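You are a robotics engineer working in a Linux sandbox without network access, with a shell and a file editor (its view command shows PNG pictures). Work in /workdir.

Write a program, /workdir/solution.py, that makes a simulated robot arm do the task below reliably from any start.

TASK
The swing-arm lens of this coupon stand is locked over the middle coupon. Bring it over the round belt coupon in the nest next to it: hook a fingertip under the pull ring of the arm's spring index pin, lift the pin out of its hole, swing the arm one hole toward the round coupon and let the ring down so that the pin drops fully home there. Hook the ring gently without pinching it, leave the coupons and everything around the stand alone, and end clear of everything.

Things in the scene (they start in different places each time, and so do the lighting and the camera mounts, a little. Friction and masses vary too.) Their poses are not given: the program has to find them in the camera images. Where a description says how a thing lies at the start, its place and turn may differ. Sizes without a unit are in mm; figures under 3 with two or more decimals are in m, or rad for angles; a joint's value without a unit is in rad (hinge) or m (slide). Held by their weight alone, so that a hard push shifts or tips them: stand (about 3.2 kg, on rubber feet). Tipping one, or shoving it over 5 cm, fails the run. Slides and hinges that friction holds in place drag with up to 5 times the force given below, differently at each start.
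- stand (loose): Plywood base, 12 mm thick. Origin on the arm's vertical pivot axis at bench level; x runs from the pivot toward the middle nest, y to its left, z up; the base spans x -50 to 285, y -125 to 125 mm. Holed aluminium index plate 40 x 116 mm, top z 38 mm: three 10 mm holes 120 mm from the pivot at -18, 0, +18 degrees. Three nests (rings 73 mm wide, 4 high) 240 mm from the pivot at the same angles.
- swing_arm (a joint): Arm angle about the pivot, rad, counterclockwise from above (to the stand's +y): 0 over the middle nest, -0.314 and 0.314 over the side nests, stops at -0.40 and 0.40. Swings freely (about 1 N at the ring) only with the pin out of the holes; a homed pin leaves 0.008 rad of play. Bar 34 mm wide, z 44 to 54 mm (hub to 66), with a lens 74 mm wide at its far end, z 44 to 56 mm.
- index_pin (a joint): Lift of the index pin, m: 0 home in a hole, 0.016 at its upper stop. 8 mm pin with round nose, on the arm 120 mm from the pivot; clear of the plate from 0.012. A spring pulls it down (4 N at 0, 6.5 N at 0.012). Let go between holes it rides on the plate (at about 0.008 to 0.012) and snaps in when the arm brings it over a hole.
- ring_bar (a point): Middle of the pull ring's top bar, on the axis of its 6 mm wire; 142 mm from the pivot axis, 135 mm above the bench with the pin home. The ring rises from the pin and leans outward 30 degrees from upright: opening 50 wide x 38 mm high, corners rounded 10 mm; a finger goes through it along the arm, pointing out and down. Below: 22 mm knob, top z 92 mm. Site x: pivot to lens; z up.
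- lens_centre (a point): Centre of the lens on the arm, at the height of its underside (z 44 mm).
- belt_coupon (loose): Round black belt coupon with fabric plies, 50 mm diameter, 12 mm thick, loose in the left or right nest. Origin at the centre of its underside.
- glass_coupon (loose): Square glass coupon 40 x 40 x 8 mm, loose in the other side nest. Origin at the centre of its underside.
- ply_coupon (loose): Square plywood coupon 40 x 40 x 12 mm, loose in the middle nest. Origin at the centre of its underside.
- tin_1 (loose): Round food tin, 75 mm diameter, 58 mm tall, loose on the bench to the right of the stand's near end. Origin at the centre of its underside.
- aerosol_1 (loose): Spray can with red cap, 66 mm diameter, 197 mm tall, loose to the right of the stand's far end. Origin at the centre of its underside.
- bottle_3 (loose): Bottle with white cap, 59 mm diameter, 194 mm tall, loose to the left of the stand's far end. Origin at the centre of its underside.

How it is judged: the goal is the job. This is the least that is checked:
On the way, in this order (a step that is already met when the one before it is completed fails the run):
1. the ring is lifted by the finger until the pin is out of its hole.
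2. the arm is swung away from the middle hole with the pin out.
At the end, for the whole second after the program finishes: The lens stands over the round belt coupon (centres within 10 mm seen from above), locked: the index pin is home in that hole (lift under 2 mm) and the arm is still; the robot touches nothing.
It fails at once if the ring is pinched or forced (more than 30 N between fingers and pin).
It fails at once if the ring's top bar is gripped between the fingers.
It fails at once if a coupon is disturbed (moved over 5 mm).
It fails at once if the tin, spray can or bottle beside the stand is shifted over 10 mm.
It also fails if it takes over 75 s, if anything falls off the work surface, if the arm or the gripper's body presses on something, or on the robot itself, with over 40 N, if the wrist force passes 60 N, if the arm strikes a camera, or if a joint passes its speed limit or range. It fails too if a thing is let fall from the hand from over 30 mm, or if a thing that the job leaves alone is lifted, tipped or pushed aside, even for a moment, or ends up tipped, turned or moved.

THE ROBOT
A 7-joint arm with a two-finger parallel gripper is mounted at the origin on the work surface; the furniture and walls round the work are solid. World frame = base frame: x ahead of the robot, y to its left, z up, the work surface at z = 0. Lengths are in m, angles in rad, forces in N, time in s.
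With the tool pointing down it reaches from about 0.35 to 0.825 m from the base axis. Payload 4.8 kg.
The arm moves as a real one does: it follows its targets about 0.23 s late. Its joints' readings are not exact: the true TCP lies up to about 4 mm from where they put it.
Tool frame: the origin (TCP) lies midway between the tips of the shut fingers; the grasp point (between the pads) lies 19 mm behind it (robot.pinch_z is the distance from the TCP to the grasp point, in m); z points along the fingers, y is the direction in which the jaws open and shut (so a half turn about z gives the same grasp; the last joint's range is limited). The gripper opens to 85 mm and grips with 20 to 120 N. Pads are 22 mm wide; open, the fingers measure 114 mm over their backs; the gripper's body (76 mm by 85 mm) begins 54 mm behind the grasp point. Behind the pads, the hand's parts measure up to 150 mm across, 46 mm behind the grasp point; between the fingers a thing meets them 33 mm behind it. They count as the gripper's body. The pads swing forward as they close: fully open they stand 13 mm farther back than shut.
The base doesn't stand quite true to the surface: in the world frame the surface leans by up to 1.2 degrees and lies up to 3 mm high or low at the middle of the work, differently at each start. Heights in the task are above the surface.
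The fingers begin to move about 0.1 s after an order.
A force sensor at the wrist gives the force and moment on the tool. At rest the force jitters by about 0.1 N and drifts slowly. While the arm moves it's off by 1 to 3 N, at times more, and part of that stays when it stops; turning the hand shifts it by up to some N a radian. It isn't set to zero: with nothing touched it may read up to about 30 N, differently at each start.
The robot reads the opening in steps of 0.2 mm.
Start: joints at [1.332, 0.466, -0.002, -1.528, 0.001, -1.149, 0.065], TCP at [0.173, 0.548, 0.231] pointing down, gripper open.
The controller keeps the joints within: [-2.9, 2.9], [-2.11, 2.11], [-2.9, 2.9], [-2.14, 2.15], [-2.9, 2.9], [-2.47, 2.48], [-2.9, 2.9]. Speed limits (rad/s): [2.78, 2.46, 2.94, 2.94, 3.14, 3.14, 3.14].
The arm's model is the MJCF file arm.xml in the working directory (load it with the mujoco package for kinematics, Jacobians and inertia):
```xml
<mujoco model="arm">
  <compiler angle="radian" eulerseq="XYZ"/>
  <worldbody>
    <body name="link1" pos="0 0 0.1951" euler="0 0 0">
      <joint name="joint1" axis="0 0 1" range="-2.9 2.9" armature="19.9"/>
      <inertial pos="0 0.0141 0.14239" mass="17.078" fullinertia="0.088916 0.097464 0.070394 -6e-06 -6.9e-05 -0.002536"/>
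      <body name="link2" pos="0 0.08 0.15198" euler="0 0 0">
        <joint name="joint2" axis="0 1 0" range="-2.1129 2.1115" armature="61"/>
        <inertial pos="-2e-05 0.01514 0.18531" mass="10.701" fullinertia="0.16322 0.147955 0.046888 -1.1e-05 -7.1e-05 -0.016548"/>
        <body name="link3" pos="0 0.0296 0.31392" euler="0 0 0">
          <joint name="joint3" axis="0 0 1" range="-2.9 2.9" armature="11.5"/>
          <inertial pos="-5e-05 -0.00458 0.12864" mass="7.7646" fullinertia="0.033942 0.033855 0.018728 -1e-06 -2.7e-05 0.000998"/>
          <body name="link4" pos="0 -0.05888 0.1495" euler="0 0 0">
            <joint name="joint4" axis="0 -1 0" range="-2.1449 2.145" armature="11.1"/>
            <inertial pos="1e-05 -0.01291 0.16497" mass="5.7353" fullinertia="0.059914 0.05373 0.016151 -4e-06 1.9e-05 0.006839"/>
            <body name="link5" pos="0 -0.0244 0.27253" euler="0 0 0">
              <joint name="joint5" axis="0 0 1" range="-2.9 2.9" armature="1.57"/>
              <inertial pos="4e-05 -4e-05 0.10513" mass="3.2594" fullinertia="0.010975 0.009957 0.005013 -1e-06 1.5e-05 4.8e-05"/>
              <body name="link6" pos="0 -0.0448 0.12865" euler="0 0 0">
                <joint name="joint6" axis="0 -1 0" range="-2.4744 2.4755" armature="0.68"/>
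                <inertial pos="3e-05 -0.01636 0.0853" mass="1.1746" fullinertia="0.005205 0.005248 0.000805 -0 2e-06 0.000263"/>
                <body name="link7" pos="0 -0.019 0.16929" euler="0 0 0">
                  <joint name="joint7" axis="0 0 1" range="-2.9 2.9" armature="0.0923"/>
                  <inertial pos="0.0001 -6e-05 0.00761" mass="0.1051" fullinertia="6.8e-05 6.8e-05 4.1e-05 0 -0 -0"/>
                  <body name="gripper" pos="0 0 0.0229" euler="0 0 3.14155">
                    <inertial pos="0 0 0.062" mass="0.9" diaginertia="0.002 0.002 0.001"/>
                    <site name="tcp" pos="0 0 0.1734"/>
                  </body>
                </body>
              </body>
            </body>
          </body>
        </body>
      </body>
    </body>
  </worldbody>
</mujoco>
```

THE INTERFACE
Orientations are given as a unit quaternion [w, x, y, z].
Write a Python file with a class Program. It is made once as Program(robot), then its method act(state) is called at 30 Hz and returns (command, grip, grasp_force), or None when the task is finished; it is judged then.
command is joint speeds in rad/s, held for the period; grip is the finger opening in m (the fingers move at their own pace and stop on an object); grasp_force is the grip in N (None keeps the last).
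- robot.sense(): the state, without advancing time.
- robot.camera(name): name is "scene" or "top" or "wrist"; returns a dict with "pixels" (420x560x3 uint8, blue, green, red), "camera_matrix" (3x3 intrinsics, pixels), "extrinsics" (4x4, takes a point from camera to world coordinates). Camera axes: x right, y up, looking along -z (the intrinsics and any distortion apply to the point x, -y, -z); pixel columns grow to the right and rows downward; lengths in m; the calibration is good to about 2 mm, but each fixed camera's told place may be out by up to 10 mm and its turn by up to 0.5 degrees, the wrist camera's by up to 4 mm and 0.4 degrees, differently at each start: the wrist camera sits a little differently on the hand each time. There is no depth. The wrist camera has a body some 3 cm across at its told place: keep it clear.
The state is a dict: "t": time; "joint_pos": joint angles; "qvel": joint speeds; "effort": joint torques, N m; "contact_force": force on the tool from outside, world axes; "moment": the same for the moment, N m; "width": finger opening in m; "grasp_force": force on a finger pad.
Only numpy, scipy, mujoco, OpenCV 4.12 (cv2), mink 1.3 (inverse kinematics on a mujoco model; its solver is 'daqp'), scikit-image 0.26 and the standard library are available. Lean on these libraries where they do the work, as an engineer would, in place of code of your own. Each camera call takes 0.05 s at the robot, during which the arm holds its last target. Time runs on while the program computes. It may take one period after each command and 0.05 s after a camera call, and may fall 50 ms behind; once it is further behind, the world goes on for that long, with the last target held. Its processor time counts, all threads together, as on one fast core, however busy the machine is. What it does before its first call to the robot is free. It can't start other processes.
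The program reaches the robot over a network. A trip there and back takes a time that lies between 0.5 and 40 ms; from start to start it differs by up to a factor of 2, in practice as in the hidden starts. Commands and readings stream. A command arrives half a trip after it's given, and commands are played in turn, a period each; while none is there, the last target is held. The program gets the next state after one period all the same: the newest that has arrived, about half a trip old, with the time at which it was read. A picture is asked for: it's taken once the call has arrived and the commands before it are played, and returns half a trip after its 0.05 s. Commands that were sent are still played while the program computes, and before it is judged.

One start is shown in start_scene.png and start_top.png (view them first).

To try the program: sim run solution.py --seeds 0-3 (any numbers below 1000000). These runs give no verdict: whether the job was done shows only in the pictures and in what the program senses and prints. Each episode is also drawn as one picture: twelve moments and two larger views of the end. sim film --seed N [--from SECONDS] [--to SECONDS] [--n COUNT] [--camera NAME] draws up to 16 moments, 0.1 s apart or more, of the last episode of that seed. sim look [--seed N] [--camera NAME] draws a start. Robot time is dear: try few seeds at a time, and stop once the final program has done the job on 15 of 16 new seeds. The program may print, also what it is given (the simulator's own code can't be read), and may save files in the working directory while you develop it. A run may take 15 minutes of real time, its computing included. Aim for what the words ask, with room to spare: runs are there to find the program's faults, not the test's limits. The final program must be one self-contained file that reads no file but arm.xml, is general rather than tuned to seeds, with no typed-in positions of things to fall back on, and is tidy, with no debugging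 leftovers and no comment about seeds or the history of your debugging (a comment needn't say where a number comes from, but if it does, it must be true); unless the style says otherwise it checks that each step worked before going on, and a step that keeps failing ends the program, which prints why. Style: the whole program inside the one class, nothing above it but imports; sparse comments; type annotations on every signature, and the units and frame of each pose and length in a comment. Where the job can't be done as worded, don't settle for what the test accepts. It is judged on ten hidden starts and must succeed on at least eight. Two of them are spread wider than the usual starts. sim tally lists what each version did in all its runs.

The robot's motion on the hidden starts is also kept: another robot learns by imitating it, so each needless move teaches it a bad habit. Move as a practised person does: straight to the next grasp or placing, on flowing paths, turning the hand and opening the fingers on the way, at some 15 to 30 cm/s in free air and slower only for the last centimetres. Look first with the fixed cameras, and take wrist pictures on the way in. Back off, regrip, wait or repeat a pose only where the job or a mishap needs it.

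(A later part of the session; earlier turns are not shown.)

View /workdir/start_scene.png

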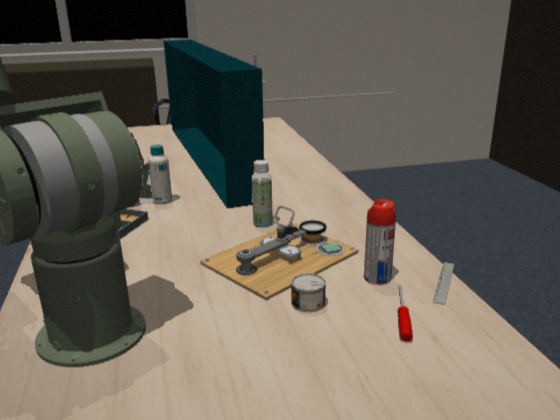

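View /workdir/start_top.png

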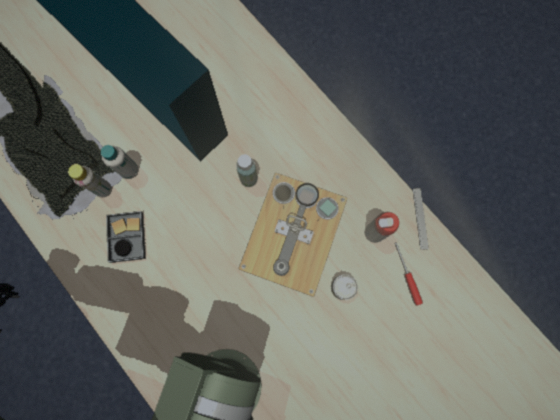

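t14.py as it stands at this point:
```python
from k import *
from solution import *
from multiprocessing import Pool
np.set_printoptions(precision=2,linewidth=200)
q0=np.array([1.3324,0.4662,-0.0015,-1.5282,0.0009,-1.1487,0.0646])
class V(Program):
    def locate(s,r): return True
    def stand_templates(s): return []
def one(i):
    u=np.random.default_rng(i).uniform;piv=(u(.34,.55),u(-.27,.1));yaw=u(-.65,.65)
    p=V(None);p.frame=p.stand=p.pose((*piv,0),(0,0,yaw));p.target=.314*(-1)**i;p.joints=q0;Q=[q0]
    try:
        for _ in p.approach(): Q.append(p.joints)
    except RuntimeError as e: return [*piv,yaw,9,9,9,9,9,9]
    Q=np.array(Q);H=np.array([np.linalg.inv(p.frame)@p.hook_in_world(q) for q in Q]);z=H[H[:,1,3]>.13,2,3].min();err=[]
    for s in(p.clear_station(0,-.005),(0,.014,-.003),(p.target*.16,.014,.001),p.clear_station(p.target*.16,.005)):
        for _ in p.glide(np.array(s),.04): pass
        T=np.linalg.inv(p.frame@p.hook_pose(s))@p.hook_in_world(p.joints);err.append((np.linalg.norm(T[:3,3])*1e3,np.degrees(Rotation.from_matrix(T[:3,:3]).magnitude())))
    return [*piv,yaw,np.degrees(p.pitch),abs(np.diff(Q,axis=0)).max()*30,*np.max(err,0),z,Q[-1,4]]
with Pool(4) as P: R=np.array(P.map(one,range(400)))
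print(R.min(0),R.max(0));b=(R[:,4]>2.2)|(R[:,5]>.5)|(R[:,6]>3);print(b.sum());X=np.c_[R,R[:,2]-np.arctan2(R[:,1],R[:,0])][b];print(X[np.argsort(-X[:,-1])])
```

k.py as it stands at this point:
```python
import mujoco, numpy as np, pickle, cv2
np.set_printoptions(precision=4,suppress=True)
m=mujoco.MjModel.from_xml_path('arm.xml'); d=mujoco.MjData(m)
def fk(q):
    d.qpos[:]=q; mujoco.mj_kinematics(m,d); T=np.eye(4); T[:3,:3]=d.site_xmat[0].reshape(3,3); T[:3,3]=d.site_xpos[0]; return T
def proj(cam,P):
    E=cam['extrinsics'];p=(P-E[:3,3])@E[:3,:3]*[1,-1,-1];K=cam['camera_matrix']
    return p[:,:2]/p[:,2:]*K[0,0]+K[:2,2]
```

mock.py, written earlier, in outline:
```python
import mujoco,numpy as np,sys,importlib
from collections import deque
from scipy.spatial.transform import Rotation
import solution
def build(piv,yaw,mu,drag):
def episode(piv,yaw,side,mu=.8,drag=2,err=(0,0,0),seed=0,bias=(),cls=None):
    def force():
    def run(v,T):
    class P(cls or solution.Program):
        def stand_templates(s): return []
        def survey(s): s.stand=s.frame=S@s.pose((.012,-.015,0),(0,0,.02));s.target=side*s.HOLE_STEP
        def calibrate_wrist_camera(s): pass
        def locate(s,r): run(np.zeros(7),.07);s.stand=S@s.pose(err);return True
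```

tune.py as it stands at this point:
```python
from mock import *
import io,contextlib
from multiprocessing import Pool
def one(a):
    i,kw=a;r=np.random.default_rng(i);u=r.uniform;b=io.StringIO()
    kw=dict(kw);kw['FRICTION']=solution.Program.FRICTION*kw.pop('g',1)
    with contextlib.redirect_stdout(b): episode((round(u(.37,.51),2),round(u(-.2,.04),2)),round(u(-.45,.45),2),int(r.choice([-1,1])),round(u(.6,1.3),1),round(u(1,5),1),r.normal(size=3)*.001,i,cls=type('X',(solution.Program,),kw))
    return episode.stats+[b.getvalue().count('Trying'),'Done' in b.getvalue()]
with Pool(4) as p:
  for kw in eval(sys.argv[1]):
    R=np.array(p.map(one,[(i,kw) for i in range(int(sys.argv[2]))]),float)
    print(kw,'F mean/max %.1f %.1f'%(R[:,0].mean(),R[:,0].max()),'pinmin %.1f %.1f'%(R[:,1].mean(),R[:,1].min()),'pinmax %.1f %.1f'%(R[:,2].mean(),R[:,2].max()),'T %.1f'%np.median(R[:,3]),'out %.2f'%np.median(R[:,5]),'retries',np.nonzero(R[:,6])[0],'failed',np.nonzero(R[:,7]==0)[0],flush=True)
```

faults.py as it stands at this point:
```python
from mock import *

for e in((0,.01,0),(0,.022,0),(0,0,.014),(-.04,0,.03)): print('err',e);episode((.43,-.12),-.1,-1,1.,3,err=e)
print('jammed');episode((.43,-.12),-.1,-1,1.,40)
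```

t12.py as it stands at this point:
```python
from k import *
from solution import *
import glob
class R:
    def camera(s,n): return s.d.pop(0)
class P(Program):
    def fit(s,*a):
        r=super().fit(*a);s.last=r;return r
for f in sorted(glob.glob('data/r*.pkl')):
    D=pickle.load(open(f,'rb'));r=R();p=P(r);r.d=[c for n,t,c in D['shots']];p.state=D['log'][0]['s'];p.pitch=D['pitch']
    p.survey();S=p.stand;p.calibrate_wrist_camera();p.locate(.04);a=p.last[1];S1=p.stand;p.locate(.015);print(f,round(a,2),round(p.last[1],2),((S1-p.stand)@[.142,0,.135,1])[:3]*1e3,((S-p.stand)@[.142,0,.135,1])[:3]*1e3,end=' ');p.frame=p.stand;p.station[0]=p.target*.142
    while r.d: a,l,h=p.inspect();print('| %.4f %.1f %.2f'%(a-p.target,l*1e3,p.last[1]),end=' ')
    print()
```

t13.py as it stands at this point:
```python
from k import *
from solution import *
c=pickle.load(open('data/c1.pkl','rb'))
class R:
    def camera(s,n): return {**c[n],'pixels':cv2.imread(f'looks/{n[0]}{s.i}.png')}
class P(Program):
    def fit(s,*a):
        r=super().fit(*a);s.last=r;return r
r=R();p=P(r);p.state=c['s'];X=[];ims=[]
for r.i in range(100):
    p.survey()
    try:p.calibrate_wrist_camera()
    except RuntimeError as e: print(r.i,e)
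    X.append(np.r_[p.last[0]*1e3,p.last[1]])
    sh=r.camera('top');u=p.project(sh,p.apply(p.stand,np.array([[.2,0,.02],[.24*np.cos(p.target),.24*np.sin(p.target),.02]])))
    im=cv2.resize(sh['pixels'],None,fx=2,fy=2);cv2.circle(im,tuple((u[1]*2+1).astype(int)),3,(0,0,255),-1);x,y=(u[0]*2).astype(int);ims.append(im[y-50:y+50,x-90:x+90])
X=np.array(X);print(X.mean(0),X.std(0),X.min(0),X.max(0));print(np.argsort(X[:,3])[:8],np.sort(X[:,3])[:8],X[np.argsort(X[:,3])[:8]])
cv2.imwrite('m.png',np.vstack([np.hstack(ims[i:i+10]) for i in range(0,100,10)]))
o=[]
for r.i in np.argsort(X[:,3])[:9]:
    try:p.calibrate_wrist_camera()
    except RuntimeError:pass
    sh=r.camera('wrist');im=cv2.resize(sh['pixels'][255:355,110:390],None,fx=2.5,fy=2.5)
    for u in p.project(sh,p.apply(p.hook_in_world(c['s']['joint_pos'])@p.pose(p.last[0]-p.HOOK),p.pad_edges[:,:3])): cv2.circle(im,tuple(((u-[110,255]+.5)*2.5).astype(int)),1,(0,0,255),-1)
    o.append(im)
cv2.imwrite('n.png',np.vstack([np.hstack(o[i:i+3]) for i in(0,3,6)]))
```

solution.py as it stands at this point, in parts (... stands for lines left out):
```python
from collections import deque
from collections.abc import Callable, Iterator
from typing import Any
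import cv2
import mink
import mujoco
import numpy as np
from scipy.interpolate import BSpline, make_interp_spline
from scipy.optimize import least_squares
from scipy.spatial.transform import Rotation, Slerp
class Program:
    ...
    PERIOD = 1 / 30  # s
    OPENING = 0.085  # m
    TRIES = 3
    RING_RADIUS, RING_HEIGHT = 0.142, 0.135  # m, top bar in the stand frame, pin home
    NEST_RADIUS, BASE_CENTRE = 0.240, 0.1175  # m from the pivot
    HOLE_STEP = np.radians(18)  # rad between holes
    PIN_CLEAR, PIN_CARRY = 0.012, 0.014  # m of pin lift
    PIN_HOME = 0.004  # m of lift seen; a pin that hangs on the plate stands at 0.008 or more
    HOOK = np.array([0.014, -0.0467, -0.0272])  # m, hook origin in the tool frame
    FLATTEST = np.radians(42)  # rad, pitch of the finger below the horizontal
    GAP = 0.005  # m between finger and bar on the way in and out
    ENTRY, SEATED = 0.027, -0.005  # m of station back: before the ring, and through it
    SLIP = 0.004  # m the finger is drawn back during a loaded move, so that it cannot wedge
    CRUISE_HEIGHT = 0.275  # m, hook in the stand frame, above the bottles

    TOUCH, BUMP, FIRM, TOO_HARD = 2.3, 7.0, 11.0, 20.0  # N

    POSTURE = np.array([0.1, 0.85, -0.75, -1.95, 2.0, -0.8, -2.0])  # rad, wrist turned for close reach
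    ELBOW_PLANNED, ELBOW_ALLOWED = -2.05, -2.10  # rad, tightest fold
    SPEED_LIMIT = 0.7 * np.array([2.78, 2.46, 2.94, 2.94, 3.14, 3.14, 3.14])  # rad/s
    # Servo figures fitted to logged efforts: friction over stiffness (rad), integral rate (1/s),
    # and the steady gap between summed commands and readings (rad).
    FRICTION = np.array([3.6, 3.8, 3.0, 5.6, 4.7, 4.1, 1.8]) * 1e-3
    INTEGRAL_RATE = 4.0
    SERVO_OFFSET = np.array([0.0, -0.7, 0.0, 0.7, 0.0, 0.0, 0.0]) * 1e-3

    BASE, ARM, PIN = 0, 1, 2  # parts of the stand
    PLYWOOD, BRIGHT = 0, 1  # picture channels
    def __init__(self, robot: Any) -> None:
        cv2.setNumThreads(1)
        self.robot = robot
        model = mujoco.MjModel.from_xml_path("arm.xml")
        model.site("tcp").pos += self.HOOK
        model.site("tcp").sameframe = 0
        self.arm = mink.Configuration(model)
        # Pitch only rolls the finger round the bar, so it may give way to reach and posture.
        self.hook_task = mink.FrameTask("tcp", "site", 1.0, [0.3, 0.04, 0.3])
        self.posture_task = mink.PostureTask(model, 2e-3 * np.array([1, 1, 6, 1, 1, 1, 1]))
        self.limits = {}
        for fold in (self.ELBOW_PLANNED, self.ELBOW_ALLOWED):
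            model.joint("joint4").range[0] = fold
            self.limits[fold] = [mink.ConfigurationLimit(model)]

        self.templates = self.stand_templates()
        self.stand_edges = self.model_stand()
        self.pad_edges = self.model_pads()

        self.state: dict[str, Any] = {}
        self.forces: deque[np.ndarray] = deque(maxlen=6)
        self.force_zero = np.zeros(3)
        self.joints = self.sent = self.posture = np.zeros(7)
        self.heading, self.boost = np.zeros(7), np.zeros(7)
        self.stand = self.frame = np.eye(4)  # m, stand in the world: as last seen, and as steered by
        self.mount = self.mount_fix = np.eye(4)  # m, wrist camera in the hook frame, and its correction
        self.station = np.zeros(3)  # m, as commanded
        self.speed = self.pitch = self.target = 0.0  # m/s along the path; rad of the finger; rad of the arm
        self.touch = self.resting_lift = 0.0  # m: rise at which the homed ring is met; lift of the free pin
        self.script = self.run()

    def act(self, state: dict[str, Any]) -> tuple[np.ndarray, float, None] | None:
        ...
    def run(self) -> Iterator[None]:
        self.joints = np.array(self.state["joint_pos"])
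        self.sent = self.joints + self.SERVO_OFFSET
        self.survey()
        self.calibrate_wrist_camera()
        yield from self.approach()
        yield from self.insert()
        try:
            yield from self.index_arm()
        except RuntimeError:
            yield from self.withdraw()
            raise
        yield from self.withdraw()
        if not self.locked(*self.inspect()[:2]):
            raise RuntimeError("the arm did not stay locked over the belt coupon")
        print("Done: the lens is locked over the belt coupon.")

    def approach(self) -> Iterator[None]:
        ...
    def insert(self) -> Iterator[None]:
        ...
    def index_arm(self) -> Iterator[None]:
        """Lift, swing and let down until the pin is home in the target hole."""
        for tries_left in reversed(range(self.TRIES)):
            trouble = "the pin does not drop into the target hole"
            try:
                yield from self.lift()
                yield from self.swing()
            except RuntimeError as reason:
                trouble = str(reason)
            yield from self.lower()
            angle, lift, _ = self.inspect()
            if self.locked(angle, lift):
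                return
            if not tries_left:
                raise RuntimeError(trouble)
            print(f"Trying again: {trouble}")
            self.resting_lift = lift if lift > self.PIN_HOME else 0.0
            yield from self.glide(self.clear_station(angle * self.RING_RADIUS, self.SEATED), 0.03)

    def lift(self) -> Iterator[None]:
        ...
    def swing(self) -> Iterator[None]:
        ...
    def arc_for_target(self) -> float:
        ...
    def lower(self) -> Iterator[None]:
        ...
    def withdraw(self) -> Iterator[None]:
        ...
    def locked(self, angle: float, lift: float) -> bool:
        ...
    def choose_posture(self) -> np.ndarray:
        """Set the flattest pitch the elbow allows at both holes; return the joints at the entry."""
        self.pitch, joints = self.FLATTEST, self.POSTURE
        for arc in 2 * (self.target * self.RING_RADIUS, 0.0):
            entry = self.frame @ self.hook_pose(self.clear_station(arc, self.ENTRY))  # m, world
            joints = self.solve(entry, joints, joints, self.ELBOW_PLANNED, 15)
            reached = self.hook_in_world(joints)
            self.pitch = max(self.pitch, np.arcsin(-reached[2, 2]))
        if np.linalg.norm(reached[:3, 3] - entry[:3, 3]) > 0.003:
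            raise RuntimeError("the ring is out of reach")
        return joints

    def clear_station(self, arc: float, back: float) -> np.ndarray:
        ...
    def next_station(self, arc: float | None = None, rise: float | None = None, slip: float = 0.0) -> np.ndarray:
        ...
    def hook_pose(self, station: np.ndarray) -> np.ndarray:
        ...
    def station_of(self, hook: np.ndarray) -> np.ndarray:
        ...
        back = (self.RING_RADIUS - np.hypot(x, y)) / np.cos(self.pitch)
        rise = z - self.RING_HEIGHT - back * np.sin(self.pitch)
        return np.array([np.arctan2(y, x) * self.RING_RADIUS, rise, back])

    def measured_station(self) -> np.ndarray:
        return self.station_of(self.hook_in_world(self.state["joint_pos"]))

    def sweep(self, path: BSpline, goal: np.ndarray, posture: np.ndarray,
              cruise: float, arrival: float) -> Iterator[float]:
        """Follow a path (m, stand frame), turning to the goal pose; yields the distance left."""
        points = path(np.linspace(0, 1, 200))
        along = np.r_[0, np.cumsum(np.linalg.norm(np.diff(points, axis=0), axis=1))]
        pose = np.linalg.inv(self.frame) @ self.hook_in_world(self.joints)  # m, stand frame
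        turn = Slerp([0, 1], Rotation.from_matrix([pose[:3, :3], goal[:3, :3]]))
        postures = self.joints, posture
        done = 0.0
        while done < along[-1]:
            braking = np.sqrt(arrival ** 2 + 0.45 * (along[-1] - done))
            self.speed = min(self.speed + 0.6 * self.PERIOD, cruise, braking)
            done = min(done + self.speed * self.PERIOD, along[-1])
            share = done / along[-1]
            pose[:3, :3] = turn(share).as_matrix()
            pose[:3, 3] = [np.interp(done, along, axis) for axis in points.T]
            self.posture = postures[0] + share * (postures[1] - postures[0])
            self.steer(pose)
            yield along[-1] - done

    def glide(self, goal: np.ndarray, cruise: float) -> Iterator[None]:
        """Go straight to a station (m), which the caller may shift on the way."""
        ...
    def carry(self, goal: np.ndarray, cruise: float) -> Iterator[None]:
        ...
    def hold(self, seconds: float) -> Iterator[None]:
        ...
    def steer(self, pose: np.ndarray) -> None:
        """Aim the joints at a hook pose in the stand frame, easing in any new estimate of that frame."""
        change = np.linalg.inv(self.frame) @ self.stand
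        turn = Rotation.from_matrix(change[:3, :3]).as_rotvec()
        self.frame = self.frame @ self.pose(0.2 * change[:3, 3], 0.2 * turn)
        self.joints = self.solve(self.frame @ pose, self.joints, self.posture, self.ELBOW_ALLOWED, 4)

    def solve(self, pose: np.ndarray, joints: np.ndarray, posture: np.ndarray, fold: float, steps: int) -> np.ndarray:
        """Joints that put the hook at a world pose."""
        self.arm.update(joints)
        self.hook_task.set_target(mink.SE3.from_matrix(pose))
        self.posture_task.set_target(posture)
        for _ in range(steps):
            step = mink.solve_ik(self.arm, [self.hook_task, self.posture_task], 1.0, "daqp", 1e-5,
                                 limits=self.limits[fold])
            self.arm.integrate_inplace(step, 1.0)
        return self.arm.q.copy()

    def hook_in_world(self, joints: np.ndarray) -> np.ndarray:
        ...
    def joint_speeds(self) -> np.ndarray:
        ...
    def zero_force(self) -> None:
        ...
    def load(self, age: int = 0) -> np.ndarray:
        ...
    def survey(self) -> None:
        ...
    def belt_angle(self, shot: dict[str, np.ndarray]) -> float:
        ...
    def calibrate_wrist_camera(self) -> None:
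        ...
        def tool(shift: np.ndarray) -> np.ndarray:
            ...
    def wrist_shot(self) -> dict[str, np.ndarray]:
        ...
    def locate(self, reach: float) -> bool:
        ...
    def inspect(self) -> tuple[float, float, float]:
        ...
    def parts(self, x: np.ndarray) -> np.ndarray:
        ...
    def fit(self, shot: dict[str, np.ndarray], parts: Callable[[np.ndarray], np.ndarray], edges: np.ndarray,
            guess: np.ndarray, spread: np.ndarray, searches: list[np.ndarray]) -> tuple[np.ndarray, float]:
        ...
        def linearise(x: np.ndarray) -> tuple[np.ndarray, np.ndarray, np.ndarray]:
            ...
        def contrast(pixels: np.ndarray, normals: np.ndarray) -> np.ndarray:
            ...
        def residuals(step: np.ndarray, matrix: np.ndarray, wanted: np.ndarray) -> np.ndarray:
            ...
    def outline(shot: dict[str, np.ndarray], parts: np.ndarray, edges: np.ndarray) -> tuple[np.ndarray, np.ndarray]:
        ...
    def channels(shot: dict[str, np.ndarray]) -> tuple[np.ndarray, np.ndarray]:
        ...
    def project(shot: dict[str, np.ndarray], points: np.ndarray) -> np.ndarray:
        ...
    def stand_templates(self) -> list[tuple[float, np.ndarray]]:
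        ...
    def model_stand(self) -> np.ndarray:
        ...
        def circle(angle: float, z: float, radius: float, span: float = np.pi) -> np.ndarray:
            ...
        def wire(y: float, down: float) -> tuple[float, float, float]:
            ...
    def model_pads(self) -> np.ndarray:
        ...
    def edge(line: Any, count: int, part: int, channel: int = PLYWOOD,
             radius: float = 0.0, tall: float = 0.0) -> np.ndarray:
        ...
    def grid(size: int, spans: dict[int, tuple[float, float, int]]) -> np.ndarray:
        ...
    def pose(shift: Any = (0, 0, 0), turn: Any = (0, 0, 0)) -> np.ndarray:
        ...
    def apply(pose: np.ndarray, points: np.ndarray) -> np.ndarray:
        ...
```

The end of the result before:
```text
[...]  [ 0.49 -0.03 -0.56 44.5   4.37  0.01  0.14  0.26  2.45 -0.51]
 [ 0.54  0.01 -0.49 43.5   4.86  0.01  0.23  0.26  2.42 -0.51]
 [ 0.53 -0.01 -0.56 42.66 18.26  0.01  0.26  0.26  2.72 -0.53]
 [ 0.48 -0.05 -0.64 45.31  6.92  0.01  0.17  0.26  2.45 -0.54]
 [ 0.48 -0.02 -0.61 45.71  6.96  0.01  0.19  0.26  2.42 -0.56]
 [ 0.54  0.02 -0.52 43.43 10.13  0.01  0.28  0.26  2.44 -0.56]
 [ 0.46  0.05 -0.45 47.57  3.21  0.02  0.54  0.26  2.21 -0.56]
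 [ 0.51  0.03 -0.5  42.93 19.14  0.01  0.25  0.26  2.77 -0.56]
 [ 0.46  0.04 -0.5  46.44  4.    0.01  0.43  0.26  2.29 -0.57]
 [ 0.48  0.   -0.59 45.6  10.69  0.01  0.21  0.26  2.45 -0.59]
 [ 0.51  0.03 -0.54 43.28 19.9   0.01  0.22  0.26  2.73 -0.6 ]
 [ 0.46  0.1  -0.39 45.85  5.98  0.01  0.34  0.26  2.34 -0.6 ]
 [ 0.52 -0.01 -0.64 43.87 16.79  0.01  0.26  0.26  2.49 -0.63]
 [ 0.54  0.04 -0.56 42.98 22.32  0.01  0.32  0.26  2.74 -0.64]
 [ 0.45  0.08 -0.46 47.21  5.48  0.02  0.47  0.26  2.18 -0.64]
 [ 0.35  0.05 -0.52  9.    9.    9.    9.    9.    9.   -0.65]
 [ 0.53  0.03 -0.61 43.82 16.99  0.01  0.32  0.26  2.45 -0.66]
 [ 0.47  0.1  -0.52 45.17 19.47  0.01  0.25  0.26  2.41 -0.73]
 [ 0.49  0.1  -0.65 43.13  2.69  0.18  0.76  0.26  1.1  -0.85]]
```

```bash
cd /workdir; python - <<'E'
s=open('solution.py').read()
def rep(a,b):
    global s
    assert s.count(a)==1,a
    s=s.replace(a,b)
rep("    ELBOW_PLANNED, ELBOW_ALLOWED = -2.05, -2.10  # rad, tightest fold\n","")
rep('''        self.limits = {}
        for fold in (self.ELBOW_PLANNED, self.ELBOW_ALLOWED):
            model.joint("joint4").range[0] = fold
            self.limits[fold] = [mink.ConfigurationLimit(model)]
''','''        model.joint("joint4").range[0] = -2.10
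        self.moving_limit = mink.ConfigurationLimit(model)
        # Planning leaves the elbow room to fold further and keeps the wrist off its singularity.
        model.joint("joint4").range[0] = -2.05
        model.joint("joint5").range[1] = 2.1
        self.planning_limit = mink.ConfigurationLimit(model)
''')
rep("self.ELBOW_PLANNED, 15","self.planning_limit, 15")
rep("self.ELBOW_ALLOWED, 4","self.moving_limit, 4")
rep("posture: np.ndarray, fold: float, steps: int)","posture: np.ndarray,\n              limit: mink.ConfigurationLimit, steps: int)")
rep('''1.0, "daqp", 1e-5,
                                 limits=self.limits[fold])''','''1.0, "daqp", 1e-5, limits=[limit])''')
rep("the flattest pitch the elbow allows","the flattest pitch the joints allow")
rep("for arc in 2 * (self","for arc in 3 * (self")
open('solution.py','w').write(s)
E
grep -n "safety_break" $(python -c "import mink,os;print(os.path.dirname(mink.__file__))")/solve_ik.py; python - <<'E'
import mink,inspect
print(inspect.getsource(mink.Configuration.check_limits)); print(inspect.getsource(mink.Configuration.__init__))
E
OMP_NUM_THREADS=1 python t14.py
```

```text
146:    safety_break: bool = False,
164:        safety_break: If True, stop execution and raise an exception if
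175:            the joint limits and `safety_break` is True.
181:    configuration.check_limits(safety_break=safety_break)
    def check_limits(self, tol: float = 1e-6, safety_break: bool = True) -> None:
        """Check that the current configuration is within bounds.

        Args:
            tol: Tolerance in [rad].
            safety_break: If True, stop execution and raise an exception if the current
                configuration is outside limits. If False, print a warning and continue
                execution.

        Raises:
            NotWithinConfigurationLimits: If the current configuration is outside
                the joint limits.
        """
        if len(self._limited_jnt_ids) > 0:
            qvals = self.data.qpos[self._limited_qposadr]
            violations = (qvals < self._limited_range[:, 0] - tol) | (
                qvals > self._limited_range[:, 1] + tol
            )
            if violations.any():
                if safety_break:
                    idx = int(np.argmax(violations))
                    jnt = int(self._limited_jnt_ids[idx])
                    raise exceptions.NotWithinConfigurationLimits(
                        joint_id=jnt,
                        value=float(qvals[idx]),
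                        lower=self._limited_range[idx, 0],
                        upper=self._limited_range[idx, 1],
                        model=self.model,
                    )
                for idx in np.where(violations)[0]:
                    jnt = int(self._limited_jnt_ids[idx])
                    qval = qvals[idx]
                    qmin = self._limited_range[idx, 0]
                    qmax = self._limited_range[idx, 1]
                    self._logger.debug(
                        f"Value {qval:.2f} at joint {jnt} is outside of its limits: "
                        f"[{qmin:.2f}, {qmax:.2f}]"
                    )

        # Ball joints are limited on their rotation angle.
        for jnt, padr, max_angle in zip(
            self._limited_ball_jnt_ids,
            self._limited_ball_qposadr,
            self._limited_ball_max_angle,
        ):
            quat = self.data.qpos[padr : padr + 4]
            angle = 2.0 * np.arctan2(np.linalg.norm(quat[1:]), abs(quat[0]))
            if angle <= max_angle + tol:
                continue
            if safety_break:
                raise exceptions.NotWithinConfigurationLimits(
                    joint_id=int(jnt),
                    value=float(angle),
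                    lower=0.0,
                    upper=float(max_angle),
                    model=self.model,
                )
            self._logger.debug(
                f"Rotation angle {angle:.2f} at ball joint {jnt} exceeds its limit "
                f"{max_angle:.2f}"
            )

    def __init__(
        self,
        model: mujoco.MjModel,
        q: np.ndarray | None = None,
    ):
        """Constructor.

        Args:
            model: Mujoco model.
            q: Configuration to initialize from. If None, the configuration is
                initialized to the default configuration `qpos0`.
        """
        self.model = model
        self.data = mujoco.MjData(model)
        self._logger = logging.getLogger(__package__)

        # Precompute limited joint indices for vectorized check_limits.
        limited = model.jnt_limited.astype(bool)
        limited &= model.jnt_type != mujoco.mjtJoint.mjJNT_FREE
        is_ball = model.jnt_type == mujoco.mjtJoint.mjJNT_BALL
        self._limited_jnt_ids = np.where(limited & ~is_ball)[0]
        self._limited_qposadr = model.jnt_qposadr[self._limited_jnt_ids]
        self._limited_range = model.jnt_range[self._limited_jnt_ids]
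        self._limited_ball_jnt_ids = np.where(limited & is_ball)[0]
        self._limited_ball_qposadr = model.jnt_qposadr[self._limited_ball_jnt_ids]
        self._limited_ball_max_angle = model.jnt_range[self._limited_ball_jnt_ids, 1]

        # Cached identity matrix for QP assembly.
        self._eye_nv = np.eye(model.nv)

        # Cache of resolved frame ids; these are static for a given model.
        self._frame_id_cache: dict[tuple[str | int, str], int] = {}

        self.update(q=q)

[ 0.34 -0.27 -0.65 42.02  0.94  0.    0.02  0.26  0.71] [ 0.55  0.1   0.65 67.97 20.86  0.24  1.76  0.26  2.15]
28
[[ 0.46  0.06 -0.15 49.25  2.31  0.01  0.1   0.26  2.09 -0.29]
 [ 0.46 -0.03 -0.38 49.33  2.27  0.01  0.12  0.26  2.09 -0.33]
 [ 0.46 -0.08 -0.55 49.01  2.24  0.03  0.97  0.26  2.1  -0.39]
 [ 0.49 -0.03 -0.48 48.45  2.28  0.02  0.71  0.26  2.1  -0.42]
 [ 0.55  0.05 -0.37 45.93  2.23  0.02  0.38  0.26  2.08 -0.45]
 [ 0.48 -0.05 -0.55 48.73  2.47  0.02  0.55  0.26  2.1  -0.46]
 [ 0.51  0.05 -0.37 47.82  3.09  0.02  0.41  0.26  2.08 -0.47]
 [ 0.46  0.02 -0.43 49.46  2.53  0.02  0.62  0.26  2.1  -0.47]
 [ 0.45  0.07 -0.36 50.    3.55  0.02  0.44  0.26  2.08 -0.5 ]
 [ 0.49 -0.03 -0.56 48.92  3.92  0.02  0.41  0.26  2.07 -0.51]
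 [ 0.54  0.01 -0.49 47.4   7.75  0.03  0.62  0.26  1.95 -0.51]
 [ 0.53 -0.01 -0.56 46.59  3.9   0.03  0.64  0.26  2.07 -0.53]
 [ 0.48 -0.05 -0.64 48.54  3.07  0.02  0.41  0.26  2.07 -0.54]
 [ 0.48 -0.02 -0.61 48.77  3.79  0.02  0.5   0.26  2.07 -0.56]
 [ 0.54  0.02 -0.52 47.08 16.35  0.03  0.72  0.26  1.83 -0.56]
 [ 0.46  0.05 -0.45 50.16  6.51  0.02  0.42  0.26  2.01 -0.56]
 [ 0.51  0.03 -0.5  47.43  6.86  0.03  0.76  0.26  2.07 -0.56]
 [ 0.46  0.04 -0.5  49.96  7.74  0.02  0.5   0.26  1.97 -0.57]
 [ 0.48  0.   -0.59 48.87  6.54  0.03  0.7   0.26  2.07 -0.59]
 [ 0.51  0.03 -0.54 47.8  12.12  0.03  0.85  0.26  2.1  -0.6 ]
 [ 0.46  0.1  -0.39 49.77  8.89  0.04  0.92  0.26  1.85 -0.6 ]
 [ 0.52 -0.01 -0.64 45.03 18.71  0.03  0.4   0.26  1.43 -0.63]
 [ 0.54  0.04 -0.56 46.76 20.86  0.03  0.72  0.26  2.15 -0.64]
 [ 0.45  0.08 -0.46 49.84 12.49  0.08  1.53  0.26  1.76 -0.64]
 [ 0.53  0.03 -0.61 44.58 18.15  0.03  0.39  0.26  1.59 -0.66]
 [ 0.47  0.1  -0.52 43.92 13.84  0.03  0.31  0.26  1.47 -0.73]
 [ 0.53  0.07 -0.64 42.81 10.1   0.01  0.16  0.26  0.85 -0.77]
 [ 0.49  0.1  -0.65 42.52 16.41  0.24  1.54  0.26  0.71 -0.85]]
```

```bash
cd /workdir; python - <<'E'
s=open('solution.py').read()
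a='''            self.steer(pose)
            yield along[-1] - done
'''
assert s.count(a)==1
s=s.replace(a,'''            self.steer(pose)
            yield along[-1] - done
            while not np.allclose(self.sent, self.joints):  # a joint is at its speed limit
                yield along[-1] - done
''')
open('solution.py','w').write(s)
E
python - <<'E'
from k import *
from solution import *
c=pickle.load(open('data/c1.pkl','rb'))
class R:
    def camera(s,n): return {**c[n],'pixels':cv2.imread(f'looks/t{s.i}.png')}
r=R();p=Program(r);X=[]
for r.i in range(100):
    p.survey();S=p.stand;y=np.arctan2(S[1,0],S[0,0]);X.append([*S[:2,3],y,y-np.arctan2(S[1,3],S[0,3])])
X=np.array(X);print(X.min(0),X.max(0),np.sort(X[:,3])[:5])
from mock import episode
for a in(((.54,.04),-.56,-1),((.46,.05),-.45,-1),((.47,.1),-.52,1),((.35,-.05),-.3,-1),((.36,-.25),.6,1)): episode(*a,1.,3)
E
OMP_NUM_THREADS=1 python tune.py "[{}]" 80; sed -i 's/^for e in.*/for b in([.03,.03],[-.04,-.04,0,.0]): episode((.43,-.12),-.1,1,1.,4,bias=b)/; /jammed/d' faults.py; python faults.py; awk 'length>120{print FILENAME": "FNR}' solution.py; sed -n '/def joint_speeds/,$p' solution.py
```

```text
[ 0.3631 -0.2439 -0.4189 -0.2091] [0.4865 0.0234 0.3665 0.7307] [-0.2091 -0.2071 -0.2012 -0.2009 -0.1787]
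Done: the lens is locked over the belt coupon.
(0.54, 0.04) -0.56 -1 mu 1.0 drag 3 pitch 47 T 11.0 end [-0.315 -0.   ] Fmax 8.0 pin in swing 12.9 15.1 vmax 2.06 q4 -1.94
Done: the lens is locked over the belt coupon.
(0.46, 0.05) -0.45 -1 mu 1.0 drag 3 pitch 50 T 10.6 end [-0.308 -0.   ] Fmax 9.8 pin in swing 12.0 15.1 vmax 1.92 q4 -2.03
Done: the lens is locked over the belt coupon.
(0.47, 0.1) -0.52 1 mu 1.0 drag 3 pitch 49 T 10.3 end [ 0.314 -0.   ] Fmax 10.2 pin in swing 12.4 16.0 vmax 2.16 q4 -2.0
Done: the lens is locked over the belt coupon.
(0.35, -0.05) -0.3 -1 mu 1.0 drag 3 pitch 61 T 10.7 end [-0.31 -0.  ] Fmax 9.0 pin in swing 11.8 13.7 vmax 1.28 q4 -2.07
Done: the lens is locked over the belt coupon.
(0.36, -0.25) 0.6 1 mu 1.0 drag 3 pitch 42 T 10.9 end [ 0.309 -0.   ] Fmax 10.4 pin in swing 12.4 15.4 vmax 1.24 q4 -1.97
{} F mean/max 8.9 13.1 pinmin 12.3 11.2 pinmax 14.7 15.8 T 10.7 out 0.64 retries [] failed []
Trying again: the pin does not drop into the target hole
Done: the lens is locked over the belt coupon.
(0.43, -0.12) -0.1 1 mu 1.0 drag 4 pitch 42 T 14.0 end [ 0.306 -0.   ] Fmax 8.7 pin in swing 12.2 15.6 vmax 1.6 q4 -2.09
Trying again: the pin does not drop into the target hole
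Done: the lens is locked over the belt coupon.
(0.43, -0.12) -0.1 1 mu 1.0 drag 4 pitch 42 T 14.5 end [ 0.32 -0.  ] Fmax 9.0 pin in swing 12.0 15.8 vmax 1.6 q4 -2.09
    def joint_speeds(self) -> np.ndarray:
        """Speeds toward the aimed joints, with a fading boost that frees a joint as it reverses."""
        step = self.joints - self.sent
        step /= max(1.0, np.max(np.abs(step) / self.PERIOD / self.SPEED_LIMIT))
        self.sent = self.sent + step
        heading = np.clip(self.heading + step / 1e-4, -1, 1)
        boost = self.boost * np.exp(-self.INTEGRAL_RATE * self.PERIOD) + self.FRICTION * (heading - self.heading)
        speeds = (step + boost - self.boost) / self.PERIOD
        self.heading, self.boost = heading, boost
        return speeds

    def zero_force(self) -> None:
        self.force_zero = np.mean(self.forces, axis=0)

    def load(self, age: int = 0) -> np.ndarray:
        """Force of the finger on the ring (N): outward along the swing arm, to its left, up."""
        axes = self.frame @ self.pose(turn=(0, 0, self.station[0] / self.RING_RADIUS))
        return (self.force_zero - self.forces[-1 - age]) @ axes[:3, :3]

    # Vision

    def survey(self) -> None:
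        """Find the stand and the belt coupon's side in the top camera."""
        shot = self.robot.camera("top")
        grid = np.mgrid[0.05:1.05:0.005, -0.7:0.7:0.005, 0.02:0.021].reshape(3, 200, -1)  # m, world
        grid = np.moveaxis(grid, 0, -1)
        pixels = self.project(shot, grid).astype(np.float32)
        plan = cv2.remap(self.channels(shot)[self.PLYWOOD], pixels, None, cv2.INTER_LINEAR)
        matches = [(*cv2.minMaxLoc(cv2.matchTemplate(plan, template, cv2.TM_CCOEFF_NORMED))[1::2], yaw)
                   for yaw, template in self.templates]
        score, (column, row), yaw = max(matches)
        if score < 0.5:
            raise RuntimeError("the top camera cannot make out the stand")
        half = len(self.templates[0][1]) // 2
        centre = grid[row + half, column + half] * [1, 1, 0]  # m, world, middle of the base
        self.stand = self.frame = self.pose(centre, (0, 0, yaw)) @ self.pose((-self.BASE_CENTRE, 0, 0))
        self.target = self.belt_angle(shot)

    def belt_angle(self, shot: dict[str, np.ndarray]) -> float:
        """Arm angle of the side nest whose coupon is black rather than green."""
        patch = self.grid(3, dict.fromkeys((0, 1), (-0.01, 0.01, 7))) + [self.NEST_RADIUS, 0, 0.022]  # m, stand frame
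        greenness = {}
        for angle in (-self.HOLE_STEP, self.HOLE_STEP):
            pixels = self.project(shot, self.apply(self.stand @ self.pose(turn=(0, 0, angle)), patch))
            colours = cv2.remap(shot["pixels"], pixels[None].astype(np.float32), None, cv2.INTER_LINEAR)
            _, green, red = np.median(colours[0], axis=0)
            greenness[angle] = green + 2 * (green - red)
        return min(greenness, key=greenness.get)

    def calibrate_wrist_camera(self) -> None:
        """Correct the camera's told place by where it sees the finger pads."""
        hook = self.hook_in_world(self.state["joint_pos"])
        search = self.grid(3, dict.fromkeys(range(3), (-0.008, 0.008, 13)))  # m, tool frame

        def tool(shift: np.ndarray) -> np.ndarray:
            return (hook @ self.pose(shift - self.HOOK))[None]

        for _ in range(self.TRIES):
            shot = self.robot.camera("wrist")
            shift, support = self.fit(shot, tool, self.pad_edges, np.zeros(3), np.full(3, 0.004), [search])
            if support > 0.5:
                told = np.linalg.inv(hook) @ shot["extrinsics"]  # m, camera in the hook frame
                self.mount = self.pose(-shift) @ told
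                self.mount_fix = np.linalg.inv(told) @ self.mount
                return
        raise RuntimeError("the wrist camera cannot make out the finger pads")

    def wrist_shot(self) -> dict[str, np.ndarray]:
        shot = self.robot.camera("wrist")
        return {**shot, "extrinsics": shot["extrinsics"] @ self.mount_fix}

    def locate(self, reach: float) -> bool:
        """Refine the pose of the locked stand, searching within reach (m) of the last estimate."""
        shot = self.wrist_shot()
        search = self.grid(8, dict.fromkeys((0, 1), (-reach, reach, int(reach / 0.00125) + 1)))
        spread = np.array([0.02, 0.02, 0.005, 0.015, 0.015, 0.05, 0.005, 0.0001])
        found, support = self.fit(shot, self.parts, self.stand_edges, np.zeros(8), spread, [search])
        if support < 0.4:
            return False
        self.stand = self.parts(found)[self.BASE]
        self.target = self.belt_angle(shot)
        return True

    def inspect(self) -> tuple[float, float, float]:
        """The arm's angle (rad), the pin's lift (m) and the hook's arc (m) at one instant."""
        guess = np.r_[np.zeros(6), self.station[0] / self.RING_RADIUS, 0.008]
        spread = np.array([0.005, 0.005, 0.005, 0.01, 0.01, 0.02, 0.1, 0.02])
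        searches = [self.grid(8, dict.fromkeys((0, 1), (-0.008, 0.008, 9))),
                    self.grid(8, {6: (-0.15, 0.15, 41), 7: (-0.008, 0.008, 9)})]
        for _ in range(self.TRIES):
            shot = self.wrist_shot()
            found, support = self.fit(shot, self.parts, self.stand_edges, guess, spread, searches)
            if support > 0.3:
                return found[6], found[7], self.station_of(shot["extrinsics"] @ np.linalg.inv(self.mount))[0]
        raise RuntimeError("the wrist camera cannot make out the swing arm")

    def parts(self, x: np.ndarray) -> np.ndarray:
        """World poses of base, arm and pin for: shift (m) and turn (rad) in the stand frame, angle, lift (m)."""
        base = self.stand @ self.pose(x[:3], x[3:6])
        arm = base @ self.pose(turn=(0, 0, x[6]))
        return np.array([base, arm, arm @ self.pose((0, 0, x[7]))])

    def fit(self, shot: dict[str, np.ndarray], parts: Callable[[np.ndarray], np.ndarray], edges: np.ndarray,
            guess: np.ndarray, spread: np.ndarray, searches: list[np.ndarray]) -> tuple[np.ndarray, float]:
        """Fit model edges to a picture: grid searches from the guess, then robust least squares.

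        Returns the parameters of parts and the share of the edges that matched.
        """
        height, width = shot["pixels"].shape[:2]
        stacked = cv2.GaussianBlur(np.vstack(self.channels(shot)), (0, 0), 0.8)
        gradient = cv2.merge([cv2.Sobel(stacked, -1, *order, scale=1 / 8) for order in ((1, 0), (0, 1))])

        def linearise(x: np.ndarray) -> tuple[np.ndarray, np.ndarray, np.ndarray]:
            points, tangents = self.outline(shot, parts(x), edges)
            pixels = self.project(shot, points)
            normals = (self.project(shot, points + 1e-3 * tangents) - pixels)[:, ::-1] * [-1, 1]
            slopes = [(self.project(shot, self.outline(shot, parts(x + nudge), edges)[0]) - pixels) / 1e-4
                      for nudge in 1e-4 * np.eye(len(x))]
            return pixels, normals / np.linalg.norm(normals, axis=1, keepdims=True), np.stack(slopes, axis=1)

        def contrast(pixels: np.ndarray, normals: np.ndarray) -> np.ndarray:
            u, v = pixels[..., 0], pixels[..., 1]
            inside = (u > 3) & (u < width - 4) & (v > 3) & (v < height - 4)
            rows = v + height * edges[:, 9:]
            seen = cv2.remap(gradient, u.astype(np.float32), rows.astype(np.float32), cv2.INTER_LINEAR)
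            return inside * (seen @ normals[:, :, None])[..., 0]

        def residuals(step: np.ndarray, matrix: np.ndarray, wanted: np.ndarray) -> np.ndarray:
            return matrix @ step - wanted

        x = guess
        for steps in searches:
            pixels, normals, slopes = linearise(x)
            x = x + steps[np.clip(contrast(pixels[:, None] + steps @ slopes, normals), 0, 0.15).sum(axis=0).argmax()]
        for reach in (5, 3, 2):  # px
            pixels, normals, slopes = linearise(x)
            offsets = np.linspace(-reach, reach, 41)
            profile = contrast(pixels[:, None] + offsets[:, None] * normals[:, None], normals)
            peaks = offsets[profile.argmax(axis=1)]
            found = (profile.max(axis=1) > 0.05) & (np.abs(peaks) < reach)
            matrix = np.vstack([(slopes @ normals[:, :, None])[found, :, 0], np.diag(0.3 / spread)])
            wanted = np.r_[peaks[found], 0.3 * (guess - x) / spread]
            result = least_squares(residuals, np.zeros(len(x)), args=(matrix, wanted),
                                   loss="cauchy", f_scale=reach / 5, x_scale=spread, max_nfev=12)
            x = x + result.x
        return x, np.sum(np.abs(result.fun[:-len(x)]) < 0.8) / len(edges)

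    @staticmethod
    def outline(shot: dict[str, np.ndarray], parts: np.ndarray, edges: np.ndarray) -> tuple[np.ndarray, np.ndarray]:
        """Points (m, world) and tangents of the edges' silhouettes as the camera sees them."""
        poses = parts[edges[:, 8].astype(int)]
        points = np.einsum("nij,nj->ni", poses[:, :3, :3], edges[:, :3]) + poses[:, :3, 3]
        tangents = np.einsum("nij,nj->ni", poses[:, :3, :3], edges[:, 3:6])
        outward = np.cross(tangents, shot["extrinsics"][:3, 3] - points)
        outward /= np.linalg.norm(outward, axis=1, keepdims=True)
        return points + outward * (edges[:, 6:7] + edges[:, 7:8] * np.abs(outward[:, 2:])), tangents

    @staticmethod
    def channels(shot: dict[str, np.ndarray]) -> tuple[np.ndarray, np.ndarray]:
        """Plywood colour, which shadows hardly change, and log brightness."""
        blue, green, red = cv2.split(shot["pixels"].astype(np.float32))
        level = (blue + green + red) / 3 + 10
        return 2.5 * np.clip((np.minimum(green, red) - blue) / level, 0, 0.6), 0.6 * np.log(level)

    @staticmethod
    def project(shot: dict[str, np.ndarray], points: np.ndarray) -> np.ndarray:
        """Pixels of points (m, world)."""
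        pose, matrix = shot["extrinsics"], shot["camera_matrix"]
        rays = (points - pose[:3, 3]) @ pose[:3, :3] * [1, -1, -1]
        return rays[..., :2] / rays[..., 2:] * np.diag(matrix)[:2] + matrix[:2, 2]

    # Models

    def stand_templates(self) -> list[tuple[float, np.ndarray]]:
        """Plan views of the stand's plywood colour by yaw, 5 mm a cell, centred on the base."""
        cells = np.mgrid[-48:49, -48:49] * 0.005
        templates = []
        for yaw in np.radians(np.arange(-90, 91, 3)):
            spot = (cells[0] + 1j * cells[1]) * np.exp(-1j * yaw) + self.BASE_CENTRE  # m, stand frame, x + iy
            x, y = spot.real, np.abs(spot.imag)
            metal = (np.abs(x - 0.09) < 0.115) & (y < 0.017) | (np.abs(x - 0.117) < 0.02) & (y < 0.058)
            for angle in (-self.HOLE_STEP, 0, self.HOLE_STEP):
                metal |= np.abs(spot - self.NEST_RADIUS * np.exp(1j * angle)) < 0.0365
            base = (np.abs(x - self.BASE_CENTRE) < 0.1675) & (y < 0.125)
            templates.append((yaw, np.where(metal, -0.5, base).astype(np.float32)))
        return templates

    def model_stand(self) -> np.ndarray:
        """Edges of the stand, written in mm in the stand frame with the arm locked in the middle."""
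        def circle(angle: float, z: float, radius: float, span: float = np.pi) -> np.ndarray:
            rim = 240 * np.exp(1j * angle) + radius * np.exp(1j * np.linspace(-span, span, 121))
            return np.c_[rim.real, rim.imag, np.full(len(rim), z)]

        def wire(y: float, down: float) -> tuple[float, float, float]:
            return 142 - down / 2, y, 135 - down * 0.866

        edges = [
            self.edge([(30, 125, 12), (280, 125, 12)], 32, self.BASE, radius=0.6),
            self.edge([(285, 120, 12), (285, -120, 12)], 40, self.BASE, radius=0.6),
            self.edge([(280, -125, 12), (30, -125, 12)], 32, self.BASE, radius=0.6),
            self.edge([(137.2, -58, 35), (137.2, 58, 35), (97.2, 58, 35), (97.2, -58, 35), (137.2, -58, 35)],
                      48, self.BASE, radius=0.3, tall=3),
            *(self.edge(circle(hole * self.HOLE_STEP, 15.2, 34.1), 36, self.BASE, radius=2) for hole in (-1, 0, 1)),
            self.edge(circle(0, 51.4, 33.65, 2.7), 40, self.ARM, self.BRIGHT, radius=3, tall=3.3),
            self.edge(circle(0, 53.5, 34.65)[::-1], 40, self.ARM, self.BRIGHT, radius=3, tall=1.9),
            self.edge([(150, -7.9, 50.2), (195, -7.9, 50.2)], 10, self.ARM, radius=2, tall=1.1),
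            self.edge([(195, 7.9, 50.2), (150, 7.9, 50.2)], 10, self.ARM, radius=2, tall=1.1),
            self.edge([(50, -15, 49), (92, -15, 49)], 8, self.ARM, radius=2, tall=2.5),
            self.edge([(92, 15, 49), (50, 15, 49)], 8, self.ARM, radius=2, tall=2.5),
        ]
        for ends in ([wire(-15, 0), wire(15, 0)], *([wire(y, 13), wire(y, 31)] for y in (-28.2, 28.2))):
            edges += [self.edge(line, 8, self.PIN, radius=2.9) for line in (ends, ends[::-1])]
        return np.vstack(edges)

    def model_pads(self) -> np.ndarray:
        """Edges of the open pads' black faces, written in mm in the tool frame."""
        edges = []
        for side in (1, -1):
            face = side * 42.7
            for line in ([(-10, face, -40), (-10, face, -16)], [(-8, face, -13.2), (8, face, -13.2)],
                         [(9.8, face + side * 0.4, -13.2), (9.8, face + side * 2.4, -13.2)]):
                edges.append(self.edge(line[::-side], 10, self.BASE, self.BRIGHT))
        return np.vstack(edges)

    @staticmethod
    def edge(line: Any, count: int, part: int, channel: int = PLYWOOD,
             radius: float = 0.0, tall: float = 0.0) -> np.ndarray:
        """Sample a polyline (mm) that has the channel's higher values on its right.

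        It is the core of a section rounded by radius and drawn out up and down by tall (mm).
        Rows: point (m), tangent, radius (m), tall (m), part, channel.
        """
        line = np.asarray(line, float)
        along = np.r_[0, np.cumsum(np.linalg.norm(np.diff(line, axis=0), axis=1))]
        curve = make_interp_spline(along, line, k=1)
        places = (np.arange(count) + 0.5) / count * along[-1]
        traits = np.tile([radius / 1000, tall / 1000, part, channel], (count, 1))
        return np.c_[curve(places) / 1000, curve(places, 1), traits]

    @staticmethod
    def grid(size: int, spans: dict[int, tuple[float, float, int]]) -> np.ndarray:
        """All vectors of a size that run through (first, last, count) along the given axes."""
        axes = [np.linspace(*spans.get(axis, (0, 0, 1))) for axis in range(size)]
        return np.stack(np.meshgrid(*axes), axis=-1).reshape(-1, size)

    @staticmethod
    def pose(shift: Any = (0, 0, 0), turn: Any = (0, 0, 0)) -> np.ndarray:
        """Pose from a shift (m) and a rotation vector (rad)."""
        matrix = np.eye(4)
        matrix[:3, :3], matrix[:3, 3] = cv2.Rodrigues(np.array(turn, float))[0], shift
        return matrix

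    @staticmethod
    def apply(pose: np.ndarray, points: np.ndarray) -> np.ndarray:
        return points @ pose[:3, :3].T + pose[:3, 3]
```

```bash
cd /workdir; python - <<'E'
s=open('solution.py').read()
def rep(a,b):
    global s
    assert s.count(a)==1,a
    s=s.replace(a,b)
rep('''        grid = np.mgrid[0.05:1.05:0.005, -0.7:0.7:0.005, 0.02:0.021].reshape(3, 200, -1)  # m, world
        grid = np.moveaxis(grid, 0, -1)
''','''        x, y = np.mgrid[0.05:1.05:0.005, -0.7:0.7:0.005]
        grid = np.dstack([x, y, np.full_like(x, 0.02)])  # m, world, the bench in front of the robot
''')
rep('''        if not self.locked(*self.inspect()[:2]):
            raise RuntimeError("the arm did not stay locked over the belt coupon")
        print("Done: the lens is locked over the belt coupon.")''','''        angle, lift, _ = self.inspect()
        if not self.locked(angle, lift):
            raise RuntimeError("the arm did not stay locked over the belt coupon")
        print(f"Done: locked over the belt coupon, {angle - self.target:+.3f} rad off, pin lift {lift * 1000:.1f} mm.")''')
rep("0.05, 0.005, 0.0001])","0.05, 0.005, 0.0001])  # units as in parts")
rep("0.02, 0.1, 0.02])","0.02, 0.1, 0.02])  # units as in parts")
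rep('''        Returns the parameters of parts and the share''','''        Spread is the guess's uncertainty. Returns the parameters of parts and the share''')
rep('''"""Plan views of the stand's plywood colour by yaw, 5 mm''','''"""Plan views of the stand's plywood colour by yaw, 5 mm''')
open('solution.py','w').write(s)
E
awk 'length>120{print FILENAME": "FNR}' solution.py; python t12.py | head -2 | cut -c1-100; md5sum solution.py; sim run solution.py --seeds 500-507
```

```text
data/r921865189.pkl 0.77 0.81 [-0.8873  0.4936 -1.5899] [-13.6365   8.5963  -2.3167] | -0.0318 14.8 
data/r921865358.pkl 0.87 0.78 [-1.4407  0.2455 -2.9312] [ 4.0463 -0.1468 -4.4443] | 0.0476 15.0 0.68
6b1bac7bc154ca50cdad10154a6c7b15  solution.py
seed 500: ran (12.19 s)
  peaks (forces smoothed over 0.04 s; joint_speed as a share of its limit): {'wrist_N': 8.3, 'joint_speed': 0.43}
  printed:
    Done: locked over the belt coupon, -0.006 rad off, pin lift 0.8 mm.
seed 501: ran (12.34 s)
  peaks (forces smoothed over 0.04 s; joint_speed as a share of its limit): {'wrist_N': 8.74, 'joint_speed': 0.47}
  printed:
    Done: locked over the belt coupon, -0.004 rad off, pin lift 0.0 mm.
seed 502: ran (12.32 s)
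  peaks (forces smoothed over 0.04 s; joint_speed as a share of its limit): {'wrist_N': 15.96, 'joint_speed': 0.43}
  printed:
    Done: locked over the belt coupon, -0.001 rad off, pin lift 0.3 mm.
seed 503: ran (12.46 s)
  peaks (forces smoothed over 0.04 s; joint_speed as a share of its limit): {'wrist_N': 9.64, 'joint_speed': 0.42}
  printed:
    Done: locked over the belt coupon, -0.005 rad off, pin lift 1.1 mm.
seed 504: ran (12.3 s)
  peaks (forces smoothed over 0.04 s; joint_speed as a share of its limit): {'wrist_N': 7.92, 'joint_speed': 0.41}
  printed:
    Done: locked over the belt coupon, +0.003 rad off, pin lift 0.3 mm.
seed 505: ran (11.69 s)
  peaks (forces smoothed over 0.04 s; joint_speed as a share of its limit): {'wrist_N': 8.68, 'joint_speed': 0.44}
  printed:
    Done: locked over the belt coupon, -0.001 rad off, pin lift 0.9 mm.
seed 506: ran (12.23 s)
  peaks (forces smoothed over 0.04 s; joint_speed as a share of its limit): {'wrist_N': 8.61, 'joint_speed': 0.41}
  printed:
    Done: locked over the belt coupon, -0.008 rad off, pin lift 0.1 mm.
seed 507: ran (12.08 s)
  peaks (forces smoothed over 0.04 s; joint_speed as a share of its limit): {'wrist_N': 8.59, 'joint_speed': 0.46}
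  printed:
    Done: locked over the belt coupon, -0.001 rad off, pin lift 1.0 mm.
seed 500 drawn, picture: /workdir/pics/film_22_500.png
seed 501 drawn, picture: /workdir/pics/film_22_501.png
seed 502 drawn, picture: /workdir/pics/film_22_502.png
seed 503 drawn, picture: /workdir/pics/film_22_503.png
seed 504 drawn, picture: /workdir/pics/film_22_504.png
seed 505 drawn, picture: /workdir/pics/film_22_505.png
seed 506 drawn, picture: /workdir/pics/film_22_506.png
seed 507 drawn, picture: /workdir/pics/film_22_507.png
8 run
```

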